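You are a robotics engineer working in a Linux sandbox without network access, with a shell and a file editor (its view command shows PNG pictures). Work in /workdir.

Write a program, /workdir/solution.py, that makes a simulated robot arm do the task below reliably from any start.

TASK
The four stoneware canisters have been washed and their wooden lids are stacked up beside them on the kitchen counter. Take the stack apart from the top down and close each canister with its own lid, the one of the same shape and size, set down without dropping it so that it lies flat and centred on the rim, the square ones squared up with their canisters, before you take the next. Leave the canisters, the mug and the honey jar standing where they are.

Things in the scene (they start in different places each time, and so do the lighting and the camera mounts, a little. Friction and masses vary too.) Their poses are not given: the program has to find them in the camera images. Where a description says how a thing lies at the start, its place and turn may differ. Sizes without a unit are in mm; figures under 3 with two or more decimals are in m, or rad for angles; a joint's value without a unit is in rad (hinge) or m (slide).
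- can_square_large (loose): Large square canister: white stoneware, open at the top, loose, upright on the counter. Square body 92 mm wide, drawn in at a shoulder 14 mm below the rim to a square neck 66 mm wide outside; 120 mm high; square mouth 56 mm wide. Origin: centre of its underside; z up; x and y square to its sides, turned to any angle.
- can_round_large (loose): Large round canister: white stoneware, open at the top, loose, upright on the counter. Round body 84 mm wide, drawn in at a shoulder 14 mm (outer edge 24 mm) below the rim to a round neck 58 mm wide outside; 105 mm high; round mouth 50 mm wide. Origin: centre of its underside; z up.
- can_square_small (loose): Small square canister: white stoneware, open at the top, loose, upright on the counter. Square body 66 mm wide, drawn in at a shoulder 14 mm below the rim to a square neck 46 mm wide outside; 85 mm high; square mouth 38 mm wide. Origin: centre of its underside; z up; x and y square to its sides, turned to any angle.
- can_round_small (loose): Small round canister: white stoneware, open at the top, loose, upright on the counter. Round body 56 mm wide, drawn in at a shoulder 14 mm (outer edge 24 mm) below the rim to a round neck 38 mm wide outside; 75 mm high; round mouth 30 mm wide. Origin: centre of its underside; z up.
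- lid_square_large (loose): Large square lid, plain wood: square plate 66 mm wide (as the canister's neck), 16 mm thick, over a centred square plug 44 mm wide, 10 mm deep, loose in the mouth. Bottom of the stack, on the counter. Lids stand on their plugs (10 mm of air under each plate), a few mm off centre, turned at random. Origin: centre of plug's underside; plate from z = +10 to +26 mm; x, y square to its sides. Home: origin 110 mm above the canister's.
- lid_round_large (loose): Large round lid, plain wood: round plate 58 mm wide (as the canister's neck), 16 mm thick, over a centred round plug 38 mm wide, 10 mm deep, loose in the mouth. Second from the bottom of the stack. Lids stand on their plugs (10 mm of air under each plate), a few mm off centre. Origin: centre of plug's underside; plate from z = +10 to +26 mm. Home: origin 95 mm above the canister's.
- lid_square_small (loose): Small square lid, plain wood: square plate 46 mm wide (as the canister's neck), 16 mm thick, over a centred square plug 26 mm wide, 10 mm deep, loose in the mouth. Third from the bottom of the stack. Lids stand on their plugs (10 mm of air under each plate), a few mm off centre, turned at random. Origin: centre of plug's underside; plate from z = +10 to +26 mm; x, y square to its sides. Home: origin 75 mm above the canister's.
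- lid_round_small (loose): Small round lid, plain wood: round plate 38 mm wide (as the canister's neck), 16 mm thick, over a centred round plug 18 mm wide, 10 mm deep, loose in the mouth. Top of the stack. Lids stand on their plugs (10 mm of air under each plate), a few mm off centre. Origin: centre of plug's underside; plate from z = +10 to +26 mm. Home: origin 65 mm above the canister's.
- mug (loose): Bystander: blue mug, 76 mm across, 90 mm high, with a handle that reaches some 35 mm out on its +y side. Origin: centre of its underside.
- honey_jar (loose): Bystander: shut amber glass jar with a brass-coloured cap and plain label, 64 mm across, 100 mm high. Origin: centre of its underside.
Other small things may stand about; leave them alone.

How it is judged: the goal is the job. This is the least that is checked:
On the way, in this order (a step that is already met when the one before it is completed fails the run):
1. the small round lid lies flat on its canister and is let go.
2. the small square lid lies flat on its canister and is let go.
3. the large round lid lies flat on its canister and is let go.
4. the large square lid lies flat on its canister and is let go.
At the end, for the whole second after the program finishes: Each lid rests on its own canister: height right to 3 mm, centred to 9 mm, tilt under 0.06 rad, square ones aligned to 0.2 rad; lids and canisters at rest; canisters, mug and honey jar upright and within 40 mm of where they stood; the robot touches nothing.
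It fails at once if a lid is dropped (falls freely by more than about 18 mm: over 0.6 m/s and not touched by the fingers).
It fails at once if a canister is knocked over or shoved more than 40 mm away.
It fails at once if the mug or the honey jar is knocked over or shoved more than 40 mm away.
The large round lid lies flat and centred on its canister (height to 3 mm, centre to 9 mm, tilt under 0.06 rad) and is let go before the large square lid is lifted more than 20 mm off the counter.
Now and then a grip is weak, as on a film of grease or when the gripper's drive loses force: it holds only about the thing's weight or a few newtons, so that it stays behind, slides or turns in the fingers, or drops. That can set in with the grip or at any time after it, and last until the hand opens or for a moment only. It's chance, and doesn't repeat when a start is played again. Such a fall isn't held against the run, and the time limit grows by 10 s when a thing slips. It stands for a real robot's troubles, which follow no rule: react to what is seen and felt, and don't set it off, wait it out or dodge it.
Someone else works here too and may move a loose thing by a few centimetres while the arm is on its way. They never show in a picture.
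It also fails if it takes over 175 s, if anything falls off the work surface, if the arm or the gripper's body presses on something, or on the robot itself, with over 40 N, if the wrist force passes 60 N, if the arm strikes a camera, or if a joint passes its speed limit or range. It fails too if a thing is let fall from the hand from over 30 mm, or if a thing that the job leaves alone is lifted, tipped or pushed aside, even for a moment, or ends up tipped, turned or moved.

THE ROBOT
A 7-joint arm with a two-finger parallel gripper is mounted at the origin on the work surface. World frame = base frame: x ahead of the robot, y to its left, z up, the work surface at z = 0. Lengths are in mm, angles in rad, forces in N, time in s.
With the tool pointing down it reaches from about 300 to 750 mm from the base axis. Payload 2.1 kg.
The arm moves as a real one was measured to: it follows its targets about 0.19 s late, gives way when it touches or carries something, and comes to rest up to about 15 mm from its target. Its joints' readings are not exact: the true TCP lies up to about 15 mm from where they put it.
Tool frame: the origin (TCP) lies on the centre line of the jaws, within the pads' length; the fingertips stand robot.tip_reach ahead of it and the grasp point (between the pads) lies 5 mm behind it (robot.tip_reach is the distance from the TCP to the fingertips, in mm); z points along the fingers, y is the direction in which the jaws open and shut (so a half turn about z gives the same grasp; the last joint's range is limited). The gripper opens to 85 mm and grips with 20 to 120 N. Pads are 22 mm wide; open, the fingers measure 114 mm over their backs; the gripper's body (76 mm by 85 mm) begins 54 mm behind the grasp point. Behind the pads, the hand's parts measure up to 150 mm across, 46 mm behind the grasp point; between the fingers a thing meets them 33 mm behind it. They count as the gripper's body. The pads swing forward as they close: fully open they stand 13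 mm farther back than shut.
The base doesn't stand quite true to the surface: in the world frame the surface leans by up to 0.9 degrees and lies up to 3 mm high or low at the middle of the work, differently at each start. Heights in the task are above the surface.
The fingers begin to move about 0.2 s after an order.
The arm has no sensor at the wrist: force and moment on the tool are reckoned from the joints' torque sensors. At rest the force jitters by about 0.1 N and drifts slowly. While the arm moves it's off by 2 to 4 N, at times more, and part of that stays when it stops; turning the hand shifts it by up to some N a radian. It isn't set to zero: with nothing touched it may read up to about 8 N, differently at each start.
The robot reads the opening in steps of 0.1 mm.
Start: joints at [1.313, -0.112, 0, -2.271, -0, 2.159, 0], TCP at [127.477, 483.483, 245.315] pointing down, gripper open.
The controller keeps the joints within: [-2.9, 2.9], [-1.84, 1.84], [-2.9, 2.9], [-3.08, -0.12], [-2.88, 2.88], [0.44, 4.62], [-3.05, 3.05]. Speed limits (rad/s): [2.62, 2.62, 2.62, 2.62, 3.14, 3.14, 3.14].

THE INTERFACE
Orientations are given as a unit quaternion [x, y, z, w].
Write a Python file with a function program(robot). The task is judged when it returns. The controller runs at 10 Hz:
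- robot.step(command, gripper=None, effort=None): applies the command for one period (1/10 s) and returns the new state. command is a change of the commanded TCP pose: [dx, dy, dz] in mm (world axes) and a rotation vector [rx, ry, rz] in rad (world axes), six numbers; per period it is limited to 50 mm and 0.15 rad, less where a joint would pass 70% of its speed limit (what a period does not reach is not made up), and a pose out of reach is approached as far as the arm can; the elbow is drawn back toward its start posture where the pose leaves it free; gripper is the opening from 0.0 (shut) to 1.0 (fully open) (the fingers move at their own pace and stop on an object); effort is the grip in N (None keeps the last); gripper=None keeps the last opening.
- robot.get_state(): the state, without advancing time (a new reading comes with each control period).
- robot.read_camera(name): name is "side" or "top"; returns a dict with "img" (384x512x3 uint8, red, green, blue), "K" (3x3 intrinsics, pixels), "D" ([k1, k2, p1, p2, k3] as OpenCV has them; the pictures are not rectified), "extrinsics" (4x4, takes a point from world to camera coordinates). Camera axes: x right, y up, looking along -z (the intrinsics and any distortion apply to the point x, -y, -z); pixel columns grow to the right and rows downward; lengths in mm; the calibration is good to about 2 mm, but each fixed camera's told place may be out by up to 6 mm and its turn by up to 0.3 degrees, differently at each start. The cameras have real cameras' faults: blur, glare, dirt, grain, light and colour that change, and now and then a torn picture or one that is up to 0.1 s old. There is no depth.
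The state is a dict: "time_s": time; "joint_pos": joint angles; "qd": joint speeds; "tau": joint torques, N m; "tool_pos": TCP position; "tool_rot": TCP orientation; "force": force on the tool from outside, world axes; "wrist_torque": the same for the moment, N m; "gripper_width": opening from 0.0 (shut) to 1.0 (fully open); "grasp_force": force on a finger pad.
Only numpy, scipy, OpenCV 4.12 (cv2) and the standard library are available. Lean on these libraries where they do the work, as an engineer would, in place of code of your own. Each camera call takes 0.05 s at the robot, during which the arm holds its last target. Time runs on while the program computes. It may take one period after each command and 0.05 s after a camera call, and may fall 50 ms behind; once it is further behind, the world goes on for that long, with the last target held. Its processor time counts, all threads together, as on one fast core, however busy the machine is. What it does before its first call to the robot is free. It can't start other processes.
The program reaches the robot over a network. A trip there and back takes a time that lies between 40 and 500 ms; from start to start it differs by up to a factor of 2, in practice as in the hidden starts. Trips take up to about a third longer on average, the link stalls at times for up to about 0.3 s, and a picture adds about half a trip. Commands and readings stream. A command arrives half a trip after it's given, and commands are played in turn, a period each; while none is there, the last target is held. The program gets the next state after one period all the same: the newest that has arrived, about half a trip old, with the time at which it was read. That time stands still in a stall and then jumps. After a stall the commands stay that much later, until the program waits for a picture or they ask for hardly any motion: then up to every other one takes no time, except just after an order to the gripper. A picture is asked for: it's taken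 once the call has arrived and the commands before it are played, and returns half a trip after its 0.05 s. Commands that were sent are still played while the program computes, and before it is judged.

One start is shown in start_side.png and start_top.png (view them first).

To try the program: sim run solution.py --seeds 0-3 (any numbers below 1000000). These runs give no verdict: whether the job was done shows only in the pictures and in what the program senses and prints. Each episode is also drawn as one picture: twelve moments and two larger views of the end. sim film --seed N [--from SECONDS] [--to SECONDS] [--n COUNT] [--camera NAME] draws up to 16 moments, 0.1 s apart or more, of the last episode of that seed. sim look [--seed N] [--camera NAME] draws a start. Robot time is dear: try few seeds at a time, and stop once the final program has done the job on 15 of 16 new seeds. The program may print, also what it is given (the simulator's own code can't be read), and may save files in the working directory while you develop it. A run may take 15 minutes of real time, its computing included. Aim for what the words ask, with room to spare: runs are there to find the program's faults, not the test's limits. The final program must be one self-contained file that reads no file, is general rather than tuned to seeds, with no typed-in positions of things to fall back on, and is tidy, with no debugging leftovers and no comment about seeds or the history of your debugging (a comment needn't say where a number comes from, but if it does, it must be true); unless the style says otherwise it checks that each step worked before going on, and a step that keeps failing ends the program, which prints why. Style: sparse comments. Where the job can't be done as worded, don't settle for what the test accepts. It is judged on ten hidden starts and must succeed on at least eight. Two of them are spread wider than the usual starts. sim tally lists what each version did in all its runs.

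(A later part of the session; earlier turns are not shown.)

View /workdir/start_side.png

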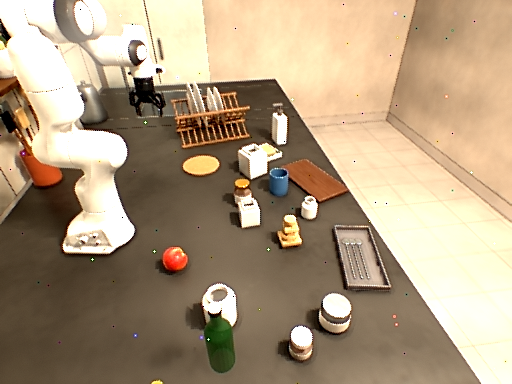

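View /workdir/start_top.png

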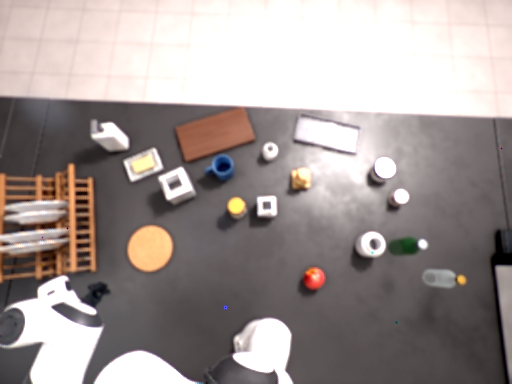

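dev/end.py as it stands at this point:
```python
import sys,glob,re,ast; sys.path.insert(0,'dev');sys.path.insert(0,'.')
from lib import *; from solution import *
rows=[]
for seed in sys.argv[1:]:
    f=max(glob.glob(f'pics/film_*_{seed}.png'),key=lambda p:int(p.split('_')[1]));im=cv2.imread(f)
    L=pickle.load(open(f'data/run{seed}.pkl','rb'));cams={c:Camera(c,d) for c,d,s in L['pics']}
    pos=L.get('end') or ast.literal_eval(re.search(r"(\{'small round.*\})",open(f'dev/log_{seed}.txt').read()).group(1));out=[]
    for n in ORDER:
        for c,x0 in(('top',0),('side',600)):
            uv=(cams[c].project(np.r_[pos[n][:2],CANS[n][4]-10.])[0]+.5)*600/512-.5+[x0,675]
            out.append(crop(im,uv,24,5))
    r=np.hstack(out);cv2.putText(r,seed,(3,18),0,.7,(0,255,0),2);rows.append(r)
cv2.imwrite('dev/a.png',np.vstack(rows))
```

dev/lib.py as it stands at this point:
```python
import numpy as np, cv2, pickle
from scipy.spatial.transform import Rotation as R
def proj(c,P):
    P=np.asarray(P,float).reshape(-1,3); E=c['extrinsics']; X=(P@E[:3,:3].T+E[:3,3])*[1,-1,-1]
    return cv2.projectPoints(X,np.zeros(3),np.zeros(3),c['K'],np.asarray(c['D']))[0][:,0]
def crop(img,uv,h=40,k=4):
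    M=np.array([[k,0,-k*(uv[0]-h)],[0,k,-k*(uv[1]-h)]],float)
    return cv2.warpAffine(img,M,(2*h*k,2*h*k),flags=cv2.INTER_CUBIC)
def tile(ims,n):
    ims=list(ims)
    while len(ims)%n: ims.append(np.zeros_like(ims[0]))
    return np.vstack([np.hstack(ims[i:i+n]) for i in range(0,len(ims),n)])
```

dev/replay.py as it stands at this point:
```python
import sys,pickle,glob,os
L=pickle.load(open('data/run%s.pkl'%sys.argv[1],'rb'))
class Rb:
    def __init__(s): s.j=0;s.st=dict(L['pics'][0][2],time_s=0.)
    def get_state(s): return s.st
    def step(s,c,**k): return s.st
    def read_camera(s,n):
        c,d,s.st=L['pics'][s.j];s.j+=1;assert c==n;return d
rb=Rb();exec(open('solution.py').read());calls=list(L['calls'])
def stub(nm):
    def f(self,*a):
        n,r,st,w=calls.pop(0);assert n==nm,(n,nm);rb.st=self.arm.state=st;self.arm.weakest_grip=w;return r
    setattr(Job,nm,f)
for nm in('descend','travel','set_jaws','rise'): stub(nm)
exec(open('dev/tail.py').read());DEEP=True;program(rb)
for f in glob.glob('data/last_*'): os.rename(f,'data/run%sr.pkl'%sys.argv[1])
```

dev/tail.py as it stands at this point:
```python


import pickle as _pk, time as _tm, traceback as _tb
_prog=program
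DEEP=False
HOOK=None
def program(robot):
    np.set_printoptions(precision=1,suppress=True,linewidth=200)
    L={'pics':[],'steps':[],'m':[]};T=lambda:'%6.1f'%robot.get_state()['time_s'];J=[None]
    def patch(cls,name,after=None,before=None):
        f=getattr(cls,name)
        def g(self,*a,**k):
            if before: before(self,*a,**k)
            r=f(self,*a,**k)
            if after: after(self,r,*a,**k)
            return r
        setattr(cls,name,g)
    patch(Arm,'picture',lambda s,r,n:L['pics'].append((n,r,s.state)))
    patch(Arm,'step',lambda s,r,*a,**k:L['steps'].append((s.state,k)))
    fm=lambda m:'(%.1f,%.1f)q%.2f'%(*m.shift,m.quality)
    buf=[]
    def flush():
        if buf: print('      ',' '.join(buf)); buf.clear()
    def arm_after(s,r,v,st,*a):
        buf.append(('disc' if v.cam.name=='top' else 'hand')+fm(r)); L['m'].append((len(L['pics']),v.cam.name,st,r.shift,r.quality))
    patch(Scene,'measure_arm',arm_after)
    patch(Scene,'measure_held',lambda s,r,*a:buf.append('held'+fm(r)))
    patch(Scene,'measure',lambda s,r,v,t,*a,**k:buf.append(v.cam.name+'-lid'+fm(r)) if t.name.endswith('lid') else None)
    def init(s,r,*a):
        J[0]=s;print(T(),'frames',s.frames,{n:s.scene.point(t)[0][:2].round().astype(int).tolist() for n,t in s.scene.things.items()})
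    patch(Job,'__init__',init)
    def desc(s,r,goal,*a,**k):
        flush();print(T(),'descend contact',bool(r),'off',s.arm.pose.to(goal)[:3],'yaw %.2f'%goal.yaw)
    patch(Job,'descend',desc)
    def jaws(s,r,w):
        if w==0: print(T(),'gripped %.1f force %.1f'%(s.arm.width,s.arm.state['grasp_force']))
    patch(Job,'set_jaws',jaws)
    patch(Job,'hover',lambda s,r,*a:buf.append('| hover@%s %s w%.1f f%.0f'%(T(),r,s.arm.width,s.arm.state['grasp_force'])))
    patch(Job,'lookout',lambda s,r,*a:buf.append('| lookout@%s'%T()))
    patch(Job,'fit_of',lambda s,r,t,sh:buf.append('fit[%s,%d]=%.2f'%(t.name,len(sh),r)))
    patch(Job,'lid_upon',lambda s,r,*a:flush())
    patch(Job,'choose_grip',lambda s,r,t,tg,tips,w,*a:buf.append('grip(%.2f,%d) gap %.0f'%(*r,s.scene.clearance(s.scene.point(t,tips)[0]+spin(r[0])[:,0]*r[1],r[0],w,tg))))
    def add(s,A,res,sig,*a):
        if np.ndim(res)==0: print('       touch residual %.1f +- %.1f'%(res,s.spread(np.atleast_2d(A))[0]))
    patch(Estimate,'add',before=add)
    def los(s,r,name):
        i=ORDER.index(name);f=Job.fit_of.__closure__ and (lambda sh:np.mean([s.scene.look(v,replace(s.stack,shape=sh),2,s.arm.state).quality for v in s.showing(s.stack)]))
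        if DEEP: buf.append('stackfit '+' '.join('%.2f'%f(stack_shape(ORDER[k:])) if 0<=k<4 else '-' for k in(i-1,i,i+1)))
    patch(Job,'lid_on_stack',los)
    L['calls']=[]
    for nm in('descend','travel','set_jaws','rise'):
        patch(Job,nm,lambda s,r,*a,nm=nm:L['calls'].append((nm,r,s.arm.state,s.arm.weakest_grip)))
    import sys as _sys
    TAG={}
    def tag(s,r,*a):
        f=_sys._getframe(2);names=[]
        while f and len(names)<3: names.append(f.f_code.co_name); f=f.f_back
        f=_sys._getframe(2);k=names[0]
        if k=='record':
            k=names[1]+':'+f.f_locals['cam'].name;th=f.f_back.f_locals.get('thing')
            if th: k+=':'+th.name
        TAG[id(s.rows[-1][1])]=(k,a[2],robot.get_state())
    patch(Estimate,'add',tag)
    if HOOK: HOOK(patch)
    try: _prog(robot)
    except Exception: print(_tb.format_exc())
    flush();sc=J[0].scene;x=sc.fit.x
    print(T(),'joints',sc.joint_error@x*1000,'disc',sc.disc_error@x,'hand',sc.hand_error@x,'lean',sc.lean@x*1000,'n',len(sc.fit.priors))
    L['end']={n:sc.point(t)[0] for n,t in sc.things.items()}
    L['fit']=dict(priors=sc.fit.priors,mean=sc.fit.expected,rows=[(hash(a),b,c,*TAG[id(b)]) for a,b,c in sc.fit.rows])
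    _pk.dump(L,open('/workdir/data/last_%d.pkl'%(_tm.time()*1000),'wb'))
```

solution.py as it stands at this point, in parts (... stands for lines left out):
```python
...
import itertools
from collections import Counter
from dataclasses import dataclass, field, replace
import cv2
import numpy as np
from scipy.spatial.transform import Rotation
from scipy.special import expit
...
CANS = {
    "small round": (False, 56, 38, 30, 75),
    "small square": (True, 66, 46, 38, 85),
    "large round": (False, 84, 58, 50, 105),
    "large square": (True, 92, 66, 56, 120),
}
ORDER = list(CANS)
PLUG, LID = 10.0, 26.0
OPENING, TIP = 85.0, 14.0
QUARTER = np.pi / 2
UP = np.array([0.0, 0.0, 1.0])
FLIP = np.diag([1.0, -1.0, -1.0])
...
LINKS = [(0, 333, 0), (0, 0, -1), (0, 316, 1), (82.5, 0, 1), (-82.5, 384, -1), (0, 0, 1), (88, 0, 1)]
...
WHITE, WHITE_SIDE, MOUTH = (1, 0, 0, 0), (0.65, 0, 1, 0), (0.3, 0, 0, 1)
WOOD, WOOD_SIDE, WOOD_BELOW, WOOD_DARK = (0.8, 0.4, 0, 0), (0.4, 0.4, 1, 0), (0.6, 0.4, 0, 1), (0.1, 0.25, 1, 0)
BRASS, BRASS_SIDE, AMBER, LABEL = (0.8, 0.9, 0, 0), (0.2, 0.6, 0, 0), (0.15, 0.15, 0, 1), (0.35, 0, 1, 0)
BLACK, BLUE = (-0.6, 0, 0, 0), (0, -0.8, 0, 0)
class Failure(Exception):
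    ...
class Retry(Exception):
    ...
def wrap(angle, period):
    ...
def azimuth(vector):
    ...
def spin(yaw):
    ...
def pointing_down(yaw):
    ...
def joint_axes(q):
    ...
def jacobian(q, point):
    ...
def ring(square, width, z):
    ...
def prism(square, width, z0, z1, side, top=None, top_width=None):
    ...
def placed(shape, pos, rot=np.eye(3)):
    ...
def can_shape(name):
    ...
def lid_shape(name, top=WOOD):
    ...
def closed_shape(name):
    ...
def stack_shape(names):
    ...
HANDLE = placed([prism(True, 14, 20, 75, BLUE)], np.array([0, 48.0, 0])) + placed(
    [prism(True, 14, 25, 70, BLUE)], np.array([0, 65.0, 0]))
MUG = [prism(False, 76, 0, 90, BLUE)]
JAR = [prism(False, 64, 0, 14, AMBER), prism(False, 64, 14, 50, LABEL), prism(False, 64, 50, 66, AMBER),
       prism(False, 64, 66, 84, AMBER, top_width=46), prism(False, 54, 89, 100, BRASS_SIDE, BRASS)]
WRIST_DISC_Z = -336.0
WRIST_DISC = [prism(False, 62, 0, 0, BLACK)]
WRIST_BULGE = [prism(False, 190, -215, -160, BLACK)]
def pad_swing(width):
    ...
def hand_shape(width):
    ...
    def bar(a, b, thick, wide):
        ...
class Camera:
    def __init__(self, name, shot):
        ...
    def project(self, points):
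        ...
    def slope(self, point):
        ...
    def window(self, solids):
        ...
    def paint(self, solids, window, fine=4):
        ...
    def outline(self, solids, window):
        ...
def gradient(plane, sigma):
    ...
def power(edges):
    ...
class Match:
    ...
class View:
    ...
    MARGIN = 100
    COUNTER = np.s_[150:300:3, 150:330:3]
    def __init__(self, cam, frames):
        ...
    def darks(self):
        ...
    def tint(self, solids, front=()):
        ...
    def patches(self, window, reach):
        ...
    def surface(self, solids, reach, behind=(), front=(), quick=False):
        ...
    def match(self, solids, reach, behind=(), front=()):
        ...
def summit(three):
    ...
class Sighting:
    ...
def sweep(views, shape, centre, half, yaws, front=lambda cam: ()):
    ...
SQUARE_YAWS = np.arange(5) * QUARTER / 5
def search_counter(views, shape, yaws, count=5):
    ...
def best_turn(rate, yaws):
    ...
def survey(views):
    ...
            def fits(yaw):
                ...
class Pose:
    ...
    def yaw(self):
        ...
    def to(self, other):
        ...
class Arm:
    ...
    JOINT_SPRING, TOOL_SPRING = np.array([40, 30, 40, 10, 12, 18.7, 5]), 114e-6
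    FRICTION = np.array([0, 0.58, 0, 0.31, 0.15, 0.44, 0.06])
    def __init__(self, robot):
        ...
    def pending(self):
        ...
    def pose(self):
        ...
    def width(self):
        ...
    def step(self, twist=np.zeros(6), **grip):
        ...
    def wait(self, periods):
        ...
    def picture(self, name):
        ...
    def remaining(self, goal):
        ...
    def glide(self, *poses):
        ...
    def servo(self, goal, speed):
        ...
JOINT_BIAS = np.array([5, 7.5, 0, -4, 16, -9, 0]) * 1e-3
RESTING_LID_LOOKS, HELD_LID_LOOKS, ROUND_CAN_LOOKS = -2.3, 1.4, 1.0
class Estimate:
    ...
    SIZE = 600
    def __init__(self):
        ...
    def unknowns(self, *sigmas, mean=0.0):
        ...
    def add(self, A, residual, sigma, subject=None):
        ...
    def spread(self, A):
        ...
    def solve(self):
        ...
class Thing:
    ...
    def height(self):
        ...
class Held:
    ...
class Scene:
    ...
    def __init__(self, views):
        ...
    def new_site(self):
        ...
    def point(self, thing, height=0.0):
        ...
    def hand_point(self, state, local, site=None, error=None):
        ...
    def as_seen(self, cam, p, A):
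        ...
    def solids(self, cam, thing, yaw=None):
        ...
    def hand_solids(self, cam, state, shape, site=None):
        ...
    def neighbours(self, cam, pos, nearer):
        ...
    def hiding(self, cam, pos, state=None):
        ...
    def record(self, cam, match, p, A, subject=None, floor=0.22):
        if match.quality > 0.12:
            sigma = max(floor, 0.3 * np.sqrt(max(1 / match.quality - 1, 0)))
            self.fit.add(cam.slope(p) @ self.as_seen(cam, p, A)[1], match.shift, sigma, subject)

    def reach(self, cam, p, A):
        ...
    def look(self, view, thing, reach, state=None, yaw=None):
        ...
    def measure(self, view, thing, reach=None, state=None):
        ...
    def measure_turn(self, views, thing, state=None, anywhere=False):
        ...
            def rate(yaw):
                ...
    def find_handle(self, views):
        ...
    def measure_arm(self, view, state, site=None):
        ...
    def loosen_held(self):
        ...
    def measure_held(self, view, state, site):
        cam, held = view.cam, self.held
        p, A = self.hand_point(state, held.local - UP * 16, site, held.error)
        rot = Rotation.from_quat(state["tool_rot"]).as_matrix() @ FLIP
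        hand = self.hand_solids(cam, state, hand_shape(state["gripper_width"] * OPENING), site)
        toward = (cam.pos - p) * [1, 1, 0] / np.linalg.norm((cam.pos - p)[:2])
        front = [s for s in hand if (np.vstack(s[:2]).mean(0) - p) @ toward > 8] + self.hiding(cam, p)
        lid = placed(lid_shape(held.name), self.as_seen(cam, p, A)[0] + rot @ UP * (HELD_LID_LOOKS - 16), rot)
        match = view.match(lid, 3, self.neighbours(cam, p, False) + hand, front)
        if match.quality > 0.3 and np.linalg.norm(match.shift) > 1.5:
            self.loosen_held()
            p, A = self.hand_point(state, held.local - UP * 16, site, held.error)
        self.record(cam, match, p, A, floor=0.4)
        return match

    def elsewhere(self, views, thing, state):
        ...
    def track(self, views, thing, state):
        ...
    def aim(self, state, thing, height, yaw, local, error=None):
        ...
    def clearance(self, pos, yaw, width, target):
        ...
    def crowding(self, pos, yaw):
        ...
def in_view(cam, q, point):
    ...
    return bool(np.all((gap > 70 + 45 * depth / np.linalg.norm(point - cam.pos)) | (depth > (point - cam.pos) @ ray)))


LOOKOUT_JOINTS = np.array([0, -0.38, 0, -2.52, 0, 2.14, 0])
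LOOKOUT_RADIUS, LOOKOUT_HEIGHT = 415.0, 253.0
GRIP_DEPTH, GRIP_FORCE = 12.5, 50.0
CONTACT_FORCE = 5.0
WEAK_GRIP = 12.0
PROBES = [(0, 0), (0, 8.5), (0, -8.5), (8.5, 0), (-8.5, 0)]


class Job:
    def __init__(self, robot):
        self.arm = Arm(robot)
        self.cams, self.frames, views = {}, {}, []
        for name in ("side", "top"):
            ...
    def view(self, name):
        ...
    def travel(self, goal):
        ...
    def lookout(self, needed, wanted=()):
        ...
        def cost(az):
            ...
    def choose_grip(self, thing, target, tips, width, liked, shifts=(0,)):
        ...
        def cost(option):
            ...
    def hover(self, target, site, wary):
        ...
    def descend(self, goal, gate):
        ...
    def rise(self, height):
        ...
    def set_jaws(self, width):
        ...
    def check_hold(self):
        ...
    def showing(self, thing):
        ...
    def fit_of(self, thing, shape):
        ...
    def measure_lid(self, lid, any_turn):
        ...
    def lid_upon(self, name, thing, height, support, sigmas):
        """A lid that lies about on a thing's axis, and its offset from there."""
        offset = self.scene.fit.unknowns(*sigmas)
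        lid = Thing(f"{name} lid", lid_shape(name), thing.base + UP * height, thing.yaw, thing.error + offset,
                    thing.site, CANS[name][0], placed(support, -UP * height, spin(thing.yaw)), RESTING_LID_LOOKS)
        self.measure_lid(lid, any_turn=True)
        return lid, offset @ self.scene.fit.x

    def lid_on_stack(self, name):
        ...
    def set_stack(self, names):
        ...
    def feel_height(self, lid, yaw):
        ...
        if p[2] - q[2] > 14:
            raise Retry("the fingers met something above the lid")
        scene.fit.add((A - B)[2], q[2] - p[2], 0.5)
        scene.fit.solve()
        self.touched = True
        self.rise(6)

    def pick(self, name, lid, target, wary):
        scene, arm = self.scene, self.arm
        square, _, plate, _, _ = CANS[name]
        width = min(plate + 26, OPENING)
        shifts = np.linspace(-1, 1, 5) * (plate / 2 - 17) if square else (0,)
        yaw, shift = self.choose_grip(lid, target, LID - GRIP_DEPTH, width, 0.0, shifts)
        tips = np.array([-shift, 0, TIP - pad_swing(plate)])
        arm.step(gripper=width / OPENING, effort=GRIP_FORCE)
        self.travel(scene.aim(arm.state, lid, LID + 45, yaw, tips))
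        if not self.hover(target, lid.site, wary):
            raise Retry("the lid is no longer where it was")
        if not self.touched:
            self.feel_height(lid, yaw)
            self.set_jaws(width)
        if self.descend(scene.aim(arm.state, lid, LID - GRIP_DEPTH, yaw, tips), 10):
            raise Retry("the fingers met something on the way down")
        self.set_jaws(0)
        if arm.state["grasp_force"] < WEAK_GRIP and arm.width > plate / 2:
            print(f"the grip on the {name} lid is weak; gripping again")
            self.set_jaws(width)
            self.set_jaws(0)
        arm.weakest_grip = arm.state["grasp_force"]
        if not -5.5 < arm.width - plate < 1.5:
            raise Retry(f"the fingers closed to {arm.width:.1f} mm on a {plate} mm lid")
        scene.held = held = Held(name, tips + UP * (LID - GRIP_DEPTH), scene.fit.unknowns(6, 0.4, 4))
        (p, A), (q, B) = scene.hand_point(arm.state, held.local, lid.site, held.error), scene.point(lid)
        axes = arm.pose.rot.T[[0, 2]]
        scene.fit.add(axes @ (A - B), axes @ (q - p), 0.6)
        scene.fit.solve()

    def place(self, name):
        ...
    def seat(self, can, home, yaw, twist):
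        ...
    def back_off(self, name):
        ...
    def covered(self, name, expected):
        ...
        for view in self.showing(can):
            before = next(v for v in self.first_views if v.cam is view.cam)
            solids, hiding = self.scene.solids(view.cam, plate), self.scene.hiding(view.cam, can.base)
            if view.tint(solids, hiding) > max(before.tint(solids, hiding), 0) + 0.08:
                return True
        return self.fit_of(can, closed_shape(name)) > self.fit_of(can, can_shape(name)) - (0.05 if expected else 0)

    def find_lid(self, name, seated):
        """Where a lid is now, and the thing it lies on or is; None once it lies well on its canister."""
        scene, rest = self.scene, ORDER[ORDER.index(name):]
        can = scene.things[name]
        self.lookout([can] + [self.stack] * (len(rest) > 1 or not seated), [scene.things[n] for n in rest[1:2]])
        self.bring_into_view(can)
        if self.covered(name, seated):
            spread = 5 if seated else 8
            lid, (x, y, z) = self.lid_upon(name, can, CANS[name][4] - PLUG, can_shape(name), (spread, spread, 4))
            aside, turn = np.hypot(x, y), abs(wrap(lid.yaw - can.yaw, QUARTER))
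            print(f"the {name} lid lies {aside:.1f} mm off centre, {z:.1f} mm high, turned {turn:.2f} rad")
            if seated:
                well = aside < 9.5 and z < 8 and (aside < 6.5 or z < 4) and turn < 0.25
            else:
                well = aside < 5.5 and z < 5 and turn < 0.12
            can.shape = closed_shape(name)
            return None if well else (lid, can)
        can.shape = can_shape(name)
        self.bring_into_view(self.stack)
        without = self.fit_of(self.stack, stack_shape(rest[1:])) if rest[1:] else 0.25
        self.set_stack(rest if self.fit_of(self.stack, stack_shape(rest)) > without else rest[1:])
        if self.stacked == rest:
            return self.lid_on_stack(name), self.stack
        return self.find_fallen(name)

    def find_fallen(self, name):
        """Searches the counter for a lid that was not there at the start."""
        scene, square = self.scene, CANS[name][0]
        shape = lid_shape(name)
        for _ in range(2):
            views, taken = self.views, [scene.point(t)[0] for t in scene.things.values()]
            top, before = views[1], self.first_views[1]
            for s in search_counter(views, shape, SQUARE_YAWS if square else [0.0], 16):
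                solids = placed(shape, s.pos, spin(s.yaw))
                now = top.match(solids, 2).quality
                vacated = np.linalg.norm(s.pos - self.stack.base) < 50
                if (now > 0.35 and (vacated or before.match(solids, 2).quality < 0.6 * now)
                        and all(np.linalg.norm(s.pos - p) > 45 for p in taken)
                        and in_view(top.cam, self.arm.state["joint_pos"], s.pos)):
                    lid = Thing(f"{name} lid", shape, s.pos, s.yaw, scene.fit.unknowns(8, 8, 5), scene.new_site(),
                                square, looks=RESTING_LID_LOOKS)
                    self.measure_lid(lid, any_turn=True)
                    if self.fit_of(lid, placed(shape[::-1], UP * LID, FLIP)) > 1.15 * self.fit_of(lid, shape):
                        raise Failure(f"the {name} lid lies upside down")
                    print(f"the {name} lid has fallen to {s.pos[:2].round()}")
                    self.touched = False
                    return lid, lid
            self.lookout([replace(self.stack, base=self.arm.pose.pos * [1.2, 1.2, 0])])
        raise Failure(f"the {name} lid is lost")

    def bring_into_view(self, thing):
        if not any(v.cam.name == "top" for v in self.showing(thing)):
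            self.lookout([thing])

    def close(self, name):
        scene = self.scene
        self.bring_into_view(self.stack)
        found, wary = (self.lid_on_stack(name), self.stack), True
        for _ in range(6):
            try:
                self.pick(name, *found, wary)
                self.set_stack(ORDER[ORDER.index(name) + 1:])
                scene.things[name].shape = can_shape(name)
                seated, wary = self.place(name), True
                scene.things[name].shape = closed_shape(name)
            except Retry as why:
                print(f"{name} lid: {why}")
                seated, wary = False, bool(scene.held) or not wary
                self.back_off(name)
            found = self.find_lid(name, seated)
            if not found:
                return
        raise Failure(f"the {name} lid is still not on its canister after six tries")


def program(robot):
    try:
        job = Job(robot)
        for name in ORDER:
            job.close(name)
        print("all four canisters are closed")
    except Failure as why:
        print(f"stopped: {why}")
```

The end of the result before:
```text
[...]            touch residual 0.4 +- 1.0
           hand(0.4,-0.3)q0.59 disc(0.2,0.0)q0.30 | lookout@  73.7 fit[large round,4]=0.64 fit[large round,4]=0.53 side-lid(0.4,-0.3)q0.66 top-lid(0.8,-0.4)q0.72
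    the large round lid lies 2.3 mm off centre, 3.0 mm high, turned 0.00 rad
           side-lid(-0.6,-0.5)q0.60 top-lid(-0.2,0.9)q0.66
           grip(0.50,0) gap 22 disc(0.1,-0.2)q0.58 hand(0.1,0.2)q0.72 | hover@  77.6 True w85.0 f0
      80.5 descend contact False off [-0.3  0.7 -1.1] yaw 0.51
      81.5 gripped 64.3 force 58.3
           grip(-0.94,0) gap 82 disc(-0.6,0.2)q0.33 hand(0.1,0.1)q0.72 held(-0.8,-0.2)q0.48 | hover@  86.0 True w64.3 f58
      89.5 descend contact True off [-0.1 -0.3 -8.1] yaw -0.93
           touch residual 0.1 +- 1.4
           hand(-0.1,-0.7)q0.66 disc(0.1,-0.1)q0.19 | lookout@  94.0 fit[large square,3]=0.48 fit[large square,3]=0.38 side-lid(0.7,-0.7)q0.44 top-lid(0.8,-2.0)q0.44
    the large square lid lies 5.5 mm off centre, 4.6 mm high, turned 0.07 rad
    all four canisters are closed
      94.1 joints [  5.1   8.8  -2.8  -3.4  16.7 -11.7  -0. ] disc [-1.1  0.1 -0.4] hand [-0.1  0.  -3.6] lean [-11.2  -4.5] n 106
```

```bash
cd /workdir; python3 dev/end.py 13 6 11 9; python3 - <<'E'
import sys,glob; sys.path.insert(0,'dev')
from lib import *
L=pickle.load(open('data/run11.pkl','rb'));S=[(s['time_s'],d['img']) for c,d,s in L['pics'] if c=='side']
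print(L['end']['mug'])
cv2.imwrite('dev/b.png',np.hstack([cv2.resize(min(S,key=lambda x:abs(x[0]-t))[1][120:300,200:380,::-1],None,fx=3,fy=3) for t in (1,27,36)]))
E
for s in 13 6 11 9; do python3 dev/replay.py $s | grep -o 'stackfit [^a-z]*' | tr '\n' ' '; echo; done
```

View /workdir/dev/a.png

View /workdir/dev/b.png

```text
[650.73868532  24.94595466  -1.06484698]
stackfit - 0.61 0.56  stackfit 0.48 0.58 0.55  stackfit 0.49 0.67 0.49  stackfit 0.58 0.76 -  
stackfit - 0.46 0.37  stackfit 0.37 0.47 0.37  stackfit 0.36 0.51 0.30  stackfit 0.35 0.66 -  
stackfit - 0.33 0.30  stackfit 0.31 0.35 0.28  stackfit 0.31 0.40 0.35  stackfit 0.32 0.43 -  
stackfit - 0.35 0.36  stackfit 0.39 0.46 0.39  stackfit 0.35 0.50 0.38  stackfit 0.45 0.63 -
```

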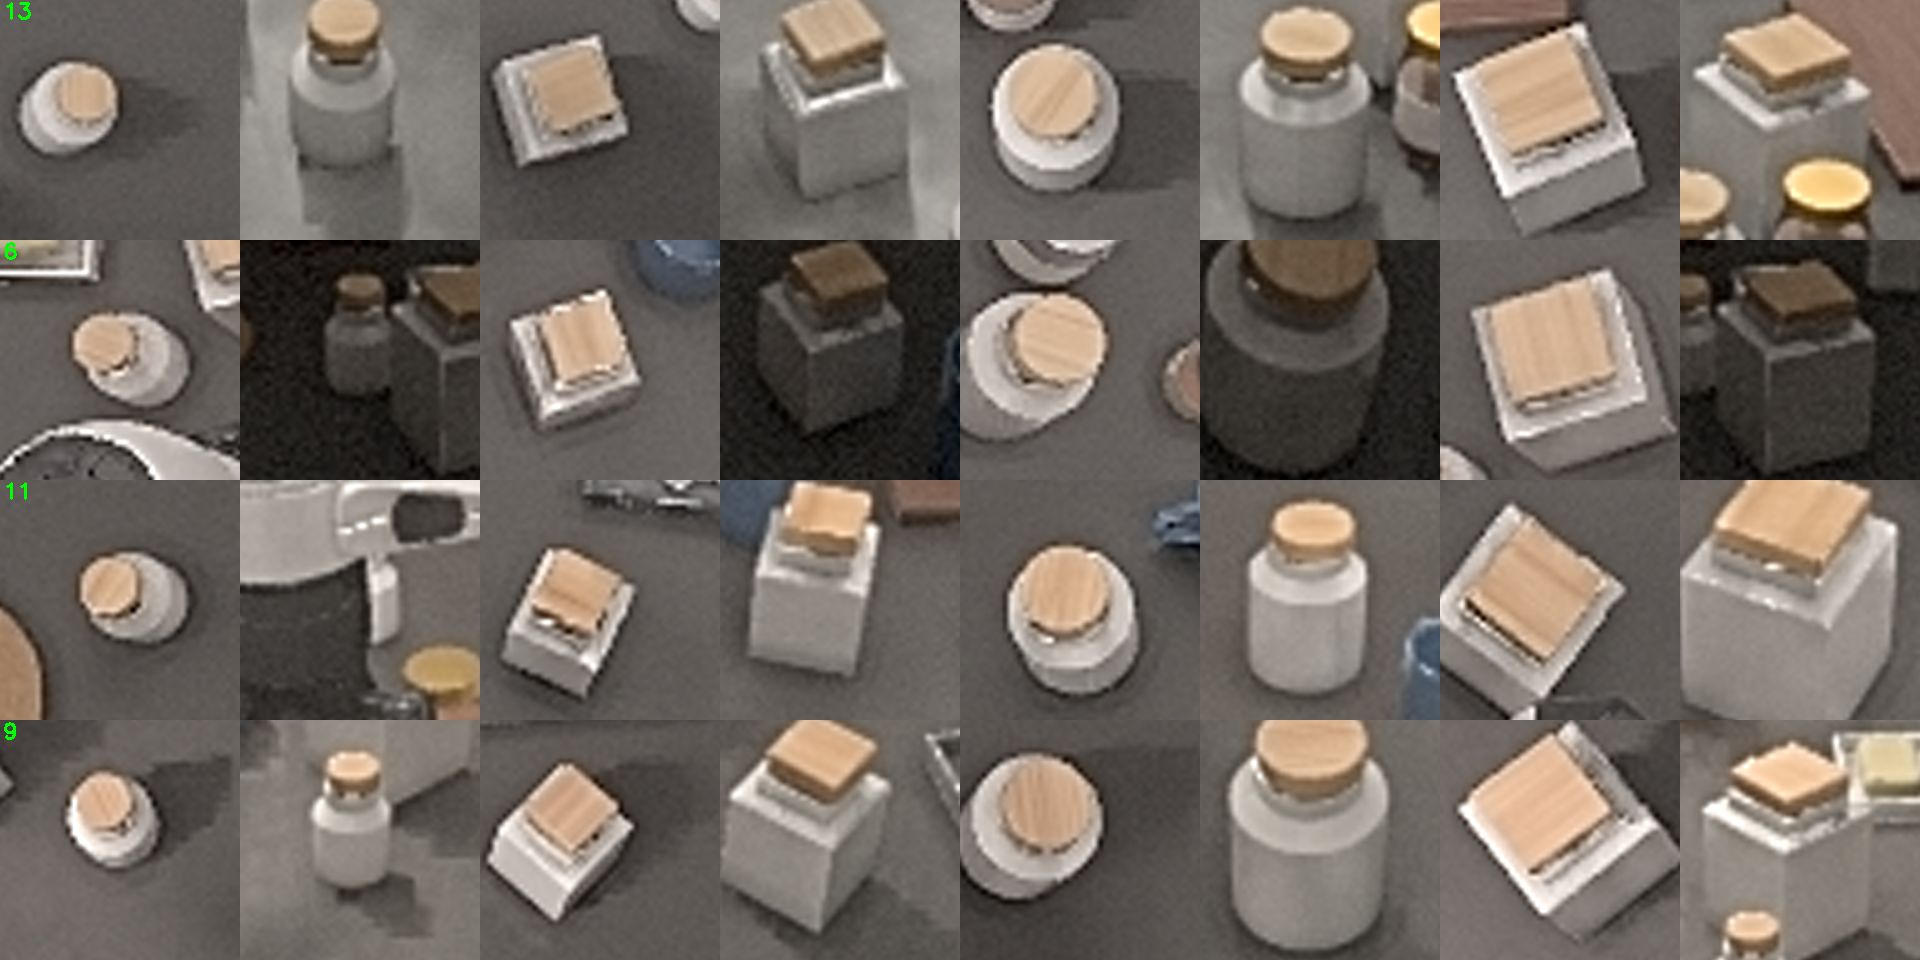

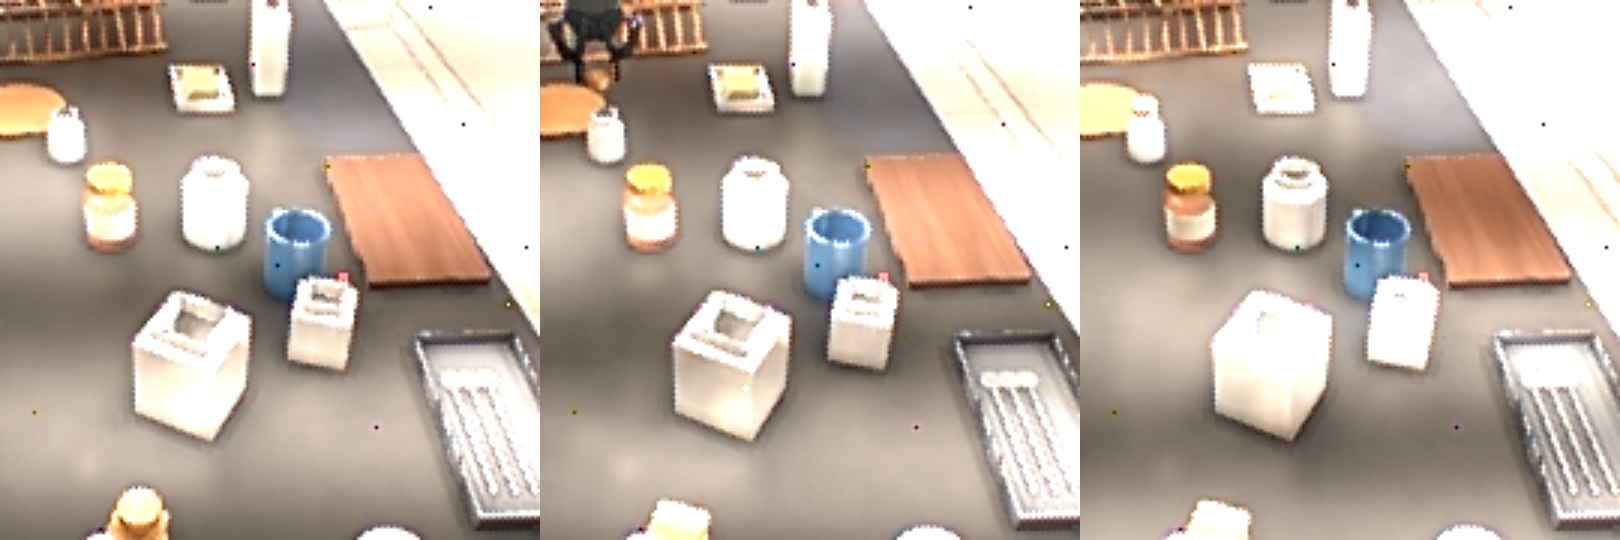

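```bash
cd /workdir; python3 - <<'E'
s=open('solution.py').read()
def rep(a,b):
    global s
    assert s.count(a)>=1,a
    s=s.replace(a,b)
def between(a,b,new):
    global s
    i=s.index(a);j=s.index(b,i) if b else len(s)
    s=s[:i]+new+s[j:]
between('''        self.set_jaws(0)
        if arm.state["grasp_force"] < WEAK_GRIP''',"        scene.held = held = Held","        self.grip(name, width)\n")
rep("    def pick(self, name",'''    def grip(self, name, width):
        """Closes on a lid, again if the grip is weak or a square lid sits crooked between the pads."""
        arm, (square, _, plate, _, _) = self.arm, CANS[name]
        sense, before = 1, np.inf
        for tries_left in (3, 2, 1, 0):
            self.set_jaws(0)
            force = arm.weakest_grip = arm.state["grasp_force"]
            excess = arm.width + PAD_GIVE * force - plate
            if not -4 < excess < (8 if square else 3):
                raise Retry(f"the fingers closed to {arm.width:.1f} mm on a {plate} mm lid")
            crooked = square and excess > (0.5 if tries_left else 2)
            if not crooked and (force >= WEAK_GRIP or not tries_left):
                return
            print(f"the grip on the {name} lid is {'crooked' if crooked else 'weak'}")
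            self.set_jaws(width)
            if crooked:
                sense, before = (sense if excess < before - 0.3 else -sense), excess
                pose = arm.pose
                arm.glide(Pose(pose.pos, spin(sense * (0.05 + excess / PAD_WIDTH)) @ pose.rot))
                arm.wait(2)
        raise Retry("the lid does not square up between the pads")

    def pick(self, name''')
rep("WEAK_GRIP = 12.0\n","WEAK_GRIP = 12.0\nPAD_WIDTH, PAD_GIVE = 22.0, 0.03  # mm, mm per N\n")
rep('''        if match.quality > 0.3 and np.linalg.norm(match.shift) > 1.5:
''','''        if match.quality > 0.42 and (match.shift[1] > 1.3 or np.linalg.norm(match.shift) > 2.2):
''')
rep("        if match.quality > 0.12:","        if match.quality > 0.2:")
rep("def find_lid(self, name, seated):","def find_lid(self, name, seated, misses):")
rep('''            if seated:
                well =''','''            if seated > 1:
                well = aside < 12 and turn < 0.4
            elif seated:
                well =''')
rep('''        """Where a lid is now, and the thing it lies on or is; None once it lies well on its canister."""
''','''        """Where a lid is now, and the thing it lies on or is; None once it lies well on its canister.

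        The more times running it was felt to sit, the more it takes for the pictures to overrule that.
        """
''')
between("        without = self.fit_of(self.stack","    def find_fallen(",'''        without = self.stack_fit(rest[1:]) if rest[1:] else 0.25
        if self.stack_fit(rest) < without or misses > 1:
            self.set_stack(rest[1:])
            fallen = self.find_fallen(name)
            if fallen:
                return fallen, fallen
            if misses > 1:
                raise Failure(f"the {name} lid is lost")
            self.bring_into_view(self.stack)
        self.set_stack(rest)
        return self.lid_on_stack(name), self.stack

    def stack_fit(self, names):
        shape = stack_shape(names)
        return (self.fit_of(self.stack, shape) + self.fit_of(self.stack, shape[-1:])) / 2

''')
rep("                    return lid, lid\n","                    return lid\n")
rep('''[1.2, 1.2, 0])])
        raise Failure(f"the {name} lid is lost")
''','''[1.2, 1.2, 0])])
        return None
''')
between("    def close(self","def program(",'''    def close(self, name):
        scene = self.scene
        self.bring_into_view(self.stack)
        found, wary, seated, misses = (self.lid_on_stack(name), self.stack), True, 0, 0
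        for _ in range(6):
            try:
                self.pick(name, *found, wary)
                self.set_stack(ORDER[ORDER.index(name) + 1:])
                scene.things[name].shape = can_shape(name)
                wary, misses = True, 0
                seated = seated + 1 if self.place(name) else 0
                scene.things[name].shape = closed_shape(name)
            except Retry as why:
                print(f"{name} lid: {why}")
                seated = 0
                if not scene.held:
                    wary, misses = not wary, misses + 1
                self.back_off(name)
            found = self.find_lid(name, seated, misses)
            if not found:
                return
        raise Failure(f"the {name} lid is still not on its canister after six tries")


''')
open('solution.py','w').write(s)
t=open('dev/tail.py').read()
i=t.index("        i=ORDER.index(name);f=");j=t.index("    patch(Job,'lid_on_stack'")
t=t[:i]+"""        i=ORDER.index(name)
        if DEEP:
            o='stackfit '+' '.join('%.2f'%s.stack_fit(ORDER[k:]) if 0<=k<4 else '-' for k in(i-1,i,i+1));buf[:]=[b for b in buf if not b.startswith('fit[stack')]+[o]
"""+t[j:]
open('dev/tail.py','w').write(t)
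E
for s in 6 11; do python3 dev/replay.py $s 2>&1| grep -o 'stackfit [^a-z]*' | tr '\n' ' '; echo; done
cat > dev/hooks.py <<'E'

def _hook(patch):
    done=set()
    def once(tag,name):
        if FAULTS.get(name)!=tag and tag not in FAULTS.get(name,'').split('+') or (tag,name) in done: return False
        done.add((tag,name));print('>>> inject',tag,name);return True
    def shift(job,t,d):
        t.base=np.r_[job.scene.point(t)[0][:2]+d,0];t.error=job.scene.fit.unknowns(1,1,.01)
    def before_place(job,name):
        sc=job.scene
        if once('stay',name):
            job.set_jaws(CANS[name][2]+20);job.rise(30);job.arm.wait(3);job.set_jaws(0)
        if once('fall',name):
            spot=Thing('x',lid_shape(name),np.array([*SPOT,0.]),0,np.zeros((3,Estimate.SIZE)),np.zeros((3,Estimate.SIZE)))
            job.travel(sc.aim(job.arm.state,spot,40,0.4,sc.held.local));job.descend(sc.aim(job.arm.state,spot,-10,0.4,sc.held.local),20)
            job.set_jaws(CANS[name][2]+20);job.rise(60);job.arm.wait(3);job.set_jaws(0)
        if once('can',name): shift(job,sc.things[name],np.array(MOVE))
    patch(Job,'place',before=before_place)
    def before_pick(job,name,lid,target,wary):
        if once('stack',name):
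            d=np.array(MOVE[::-1]);shift(job,target,d);lid.base=np.r_[target.base[:2],lid.base[2]];lid.error=target.error
        if once('twist',name): lid.yaw+=0.2
    patch(Job,'pick',before=before_pick)
    seat=Job.seat
    def askew(job,can,home,yaw,tw):
        if not once('askew',can.name): return seat(job,can,home,yaw,tw)
        h=job.scene.held;g=job.scene.aim(job.arm.state,can,home-8,yaw,h.local,h.error);g.pos[:2]+=ASKEW;job.descend(g,20);return True
    Job.seat=askew
HOOK=_hook
E
cat > dev/inj.sh <<'E'
#!/bin/bash
cd /workdir; (cat solution.py dev/tail.py dev/hooks.py; echo "$2") > dev/injected.py
sim run dev/injected.py --seeds $1 | grep -v '^1 run' | sed 's/peaks (forces.*limit)/peaks/' | tee dev/log_$1.txt; mv data/last_* data/run$1.pkl
E
chmod +x dev/inj.sh; dev/inj.sh 15 "FAULTS={'small round':'stay','small square':'twist+can','large round':'askew','large square':'stack'};MOVE=(10,28);ASKEW=(6,-7)"
```

```text
stackfit - 0.42 0.28  
stackfit - 0.29 0.24  stackfit 0.15 0.28 0.19  stackfit 0.15 0.34 0.35  stackfit 0.16 0.43 -  
seed 15: ran (120.47 s, 4.73 s of it while the program computed)
  peaks: {'wrist_N': 11.19, 'joint_speed': 0.61}
  printed:
       4.8 frames {'side': 1, 'top': 1} {'small round': [486, -21], 'small square': [583, 132], 'large round': [642, 35], 'large square': [465, -368], 'stack': [443, 317], 'mug': [654, -141], 'jar': [645, 225]}
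           side-lid(-0.9,0.1)q0.52 top-lid(-1.0,-0.4)q0.81
           grip(-0.00,0) gap 100 disc(-0.6,-0.2)q0.55 hand(-0.0,0.1)q0.40 | hover@   7.9 True w63.9 f0
      10.9 descend contact True off [-0.5 -0.9 -9.6] yaw 0.01
           touch residual 0.6 +- 2.2
      15.2 descend contact False off [-0.4  0.4 -1.1] yaw 0.01
      16.2 gripped 35.7 force 49.9
    >>> inject stay small round
      18.6 gripped 0.1 force 0.0
    small round lid: the lid slipped out of the fingers
           grip(1.57,0) gap 66 hand(-0.5,0.4)q0.60 disc(1.8,-0.0)q0.29 | lookout@  25.8 fit[small round,4]=0.55 fit[small round,4]=0.71 fit[stack,6]=0.61 fit[stack,1]=0.23 fit[stack,8]=0.71 fit[stack,1]=0.55 side-lid(0.1,-0.1)q0.77 top-lid(-0.3,-0.4)q0.82
           grip(0.00,0) gap 100 disc(-0.1,0.4)q0.51 hand(0.3,-0.5)q0.27 | hover@  29.4 True w63.9 f0
      32.9 descend contact False off [ 0.1 -0.3 -1.1] yaw 0.00
      33.8 gripped 35.7 force 50.2
           grip(1.57,0) gap 66 disc(-0.7,-0.2)q0.52 hand(-0.1,0.0)q0.39 held(-0.0,-0.0)q0.67 | hover@  37.8 True w35.7 f50
      41.6 descend contact True off [-1.   0.6 -5.7] yaw 1.58
           touch residual 2.4 +- 1.3
           hand(0.0,-0.4)q0.56 disc(0.0,0.1)q0.29 | lookout@  45.4 side-lid(0.0,0.0)q0.69 top-lid(-0.1,0.4)q0.86
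    the small round lid lies 0.7 mm off centre, -0.4 mm high, turned 0.00 rad
           side-lid(-0.4,-0.0)q0.65 top-lid(-0.1,0.4)q0.87
    >>> inject twist small square
           grip(-0.29,0) gap 100 disc(0.4,-0.2)q0.57 hand(0.0,0.0)q0.36 | hover@  49.2 True w72.0 f0
      52.6 descend contact False off [ 0.1 -0.2 -1.1] yaw -0.28
      53.5 gripped 47.4 force 47.5
    the grip on the small square lid is crooked
      56.0 gripped 45.7 force 3.6
    the grip on the small square lid is weak
      57.8 gripped 44.5 force 52.0
    >>> inject can small square
    the small square lid has not found its canister; looking again
    the small square has moved
           grip(-1.55,0) gap 25 disc(0.3,0.1)q0.45 hand(0.1,0.4)q0.62 held(0.0,-0.0)q0.79 | hover@  61.5 False w44.5 f52 hand(0.3,-1.1)q0.29 disc(0.2,-0.1)q0.55 | lookout@  64.1 grip(-1.55,0) gap 43 disc(0.6,0.1)q0.39 hand(-0.0,0.1)q0.61 held(-0.2,-0.0)q0.74 | hover@  66.4 True w44.5 f52
      70.1 descend contact True off [-0.7 -0.3 -7.8] yaw -1.54
           touch residual 0.3 +- 1.0
           hand(0.3,-0.3)q0.47 disc(-0.1,0.2)q0.36 | lookout@  73.8 side-lid(-0.2,-0.7)q0.47 top-lid(-0.2,0.4)q0.90
    the small square lid lies 1.7 mm off centre, 2.3 mm high, turned 0.23 rad
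           side-lid(0.8,0.8)q0.57 top-lid(0.9,0.5)q0.97
           grip(-0.26,0) gap 100 disc(-0.1,-0.7)q0.63 hand(-0.0,0.0)q0.43 | hover@  77.2 True w84.1 f0
      80.9 descend contact False off [-0.6  0.6 -1.2] yaw -0.26
      81.8 gripped 55.7 force 53.2
    >>> inject askew large round
           grip(-1.57,0) gap 62 disc(0.5,-0.7)q0.75 hand(-0.2,0.5)q0.67 held(-0.2,0.2)q0.65 | hover@  85.2 True w55.7 f53
      88.2 descend contact True off [ -0.9  -0.3 -17. ] yaw -1.57
           hand(0.3,-0.4)q0.40 disc(-0.1,0.3)q0.40 | lookout@  91.7 side-lid(0.3,-0.5)q0.46 top-lid(-0.1,-0.7)q0.76
    the large round lid lies 1.8 mm off centre, 1.5 mm high, turned 0.00 rad
           side-lid(0.5,-0.2)q0.65 top-lid(0.5,0.3)q0.86
    >>> inject stack large square
    large square lid: the lid is no longer where it was
    the stack has moved
           grip(-0.21,0) gap 100 disc(-0.3,-0.2)q0.61 hand(-0.2,-0.2)q0.35 | hover@  95.4 False w85.0 f0 hand(0.6,-0.8)q0.45 disc(0.3,0.1)q0.44 | lookout@  98.9 fit[large square,3]=0.26 fit[large square,3]=0.46 hand(0.4,0.4)q0.47 disc(0.1,0.0)q0.43 | lookout@ 100.7 fit[stack,2]=0.74 fit[stack,1]=0.75 side-lid(0.2,-0.5)q0.60 top-lid(-0.2,0.1)q0.89
           grip(-0.21,0) gap 100 disc(-0.1,-0.4)q0.63 hand(-0.1,-0.5)q0.47 | hover@ 103.5 True w85.0 f0
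     106.5 descend contact False off [-1.6 -0.3 -1.1] yaw -0.20
     107.4 gripped 64.3 force 57.4
           grip(-1.16,0) gap 100 disc(-0.0,0.3)q0.37 hand(-0.3,-0.7)q0.68 held(-1.0,-0.7)q0.35 | hover@ 111.7 True w64.3 f57
     115.2 descend contact True off [ 0.   0.1 -6.8] yaw -1.15
           touch residual 1.6 +- 1.5
           hand(0.4,-0.2)q0.54 disc(-0.0,-0.1)q0.28 | lookout@ 118.8 side-lid(0.8,0.3)q0.56 top-lid(1.1,1.5)q0.57
    the large square lid lies 3.1 mm off centre, 1.7 mm high, turned 0.02 rad
    all four canisters are closed
     119.0 joints [  3.9   8.1   0.2  -2.2  13.3 -11.2  -0. ] disc [-1.2 -0.3 -0.8] hand [-0.2 -0.2 -3.8] lean [1.9 9.2] n 127
seed 15 drawn, picture: /workdir/pics/film_49_15.png
```

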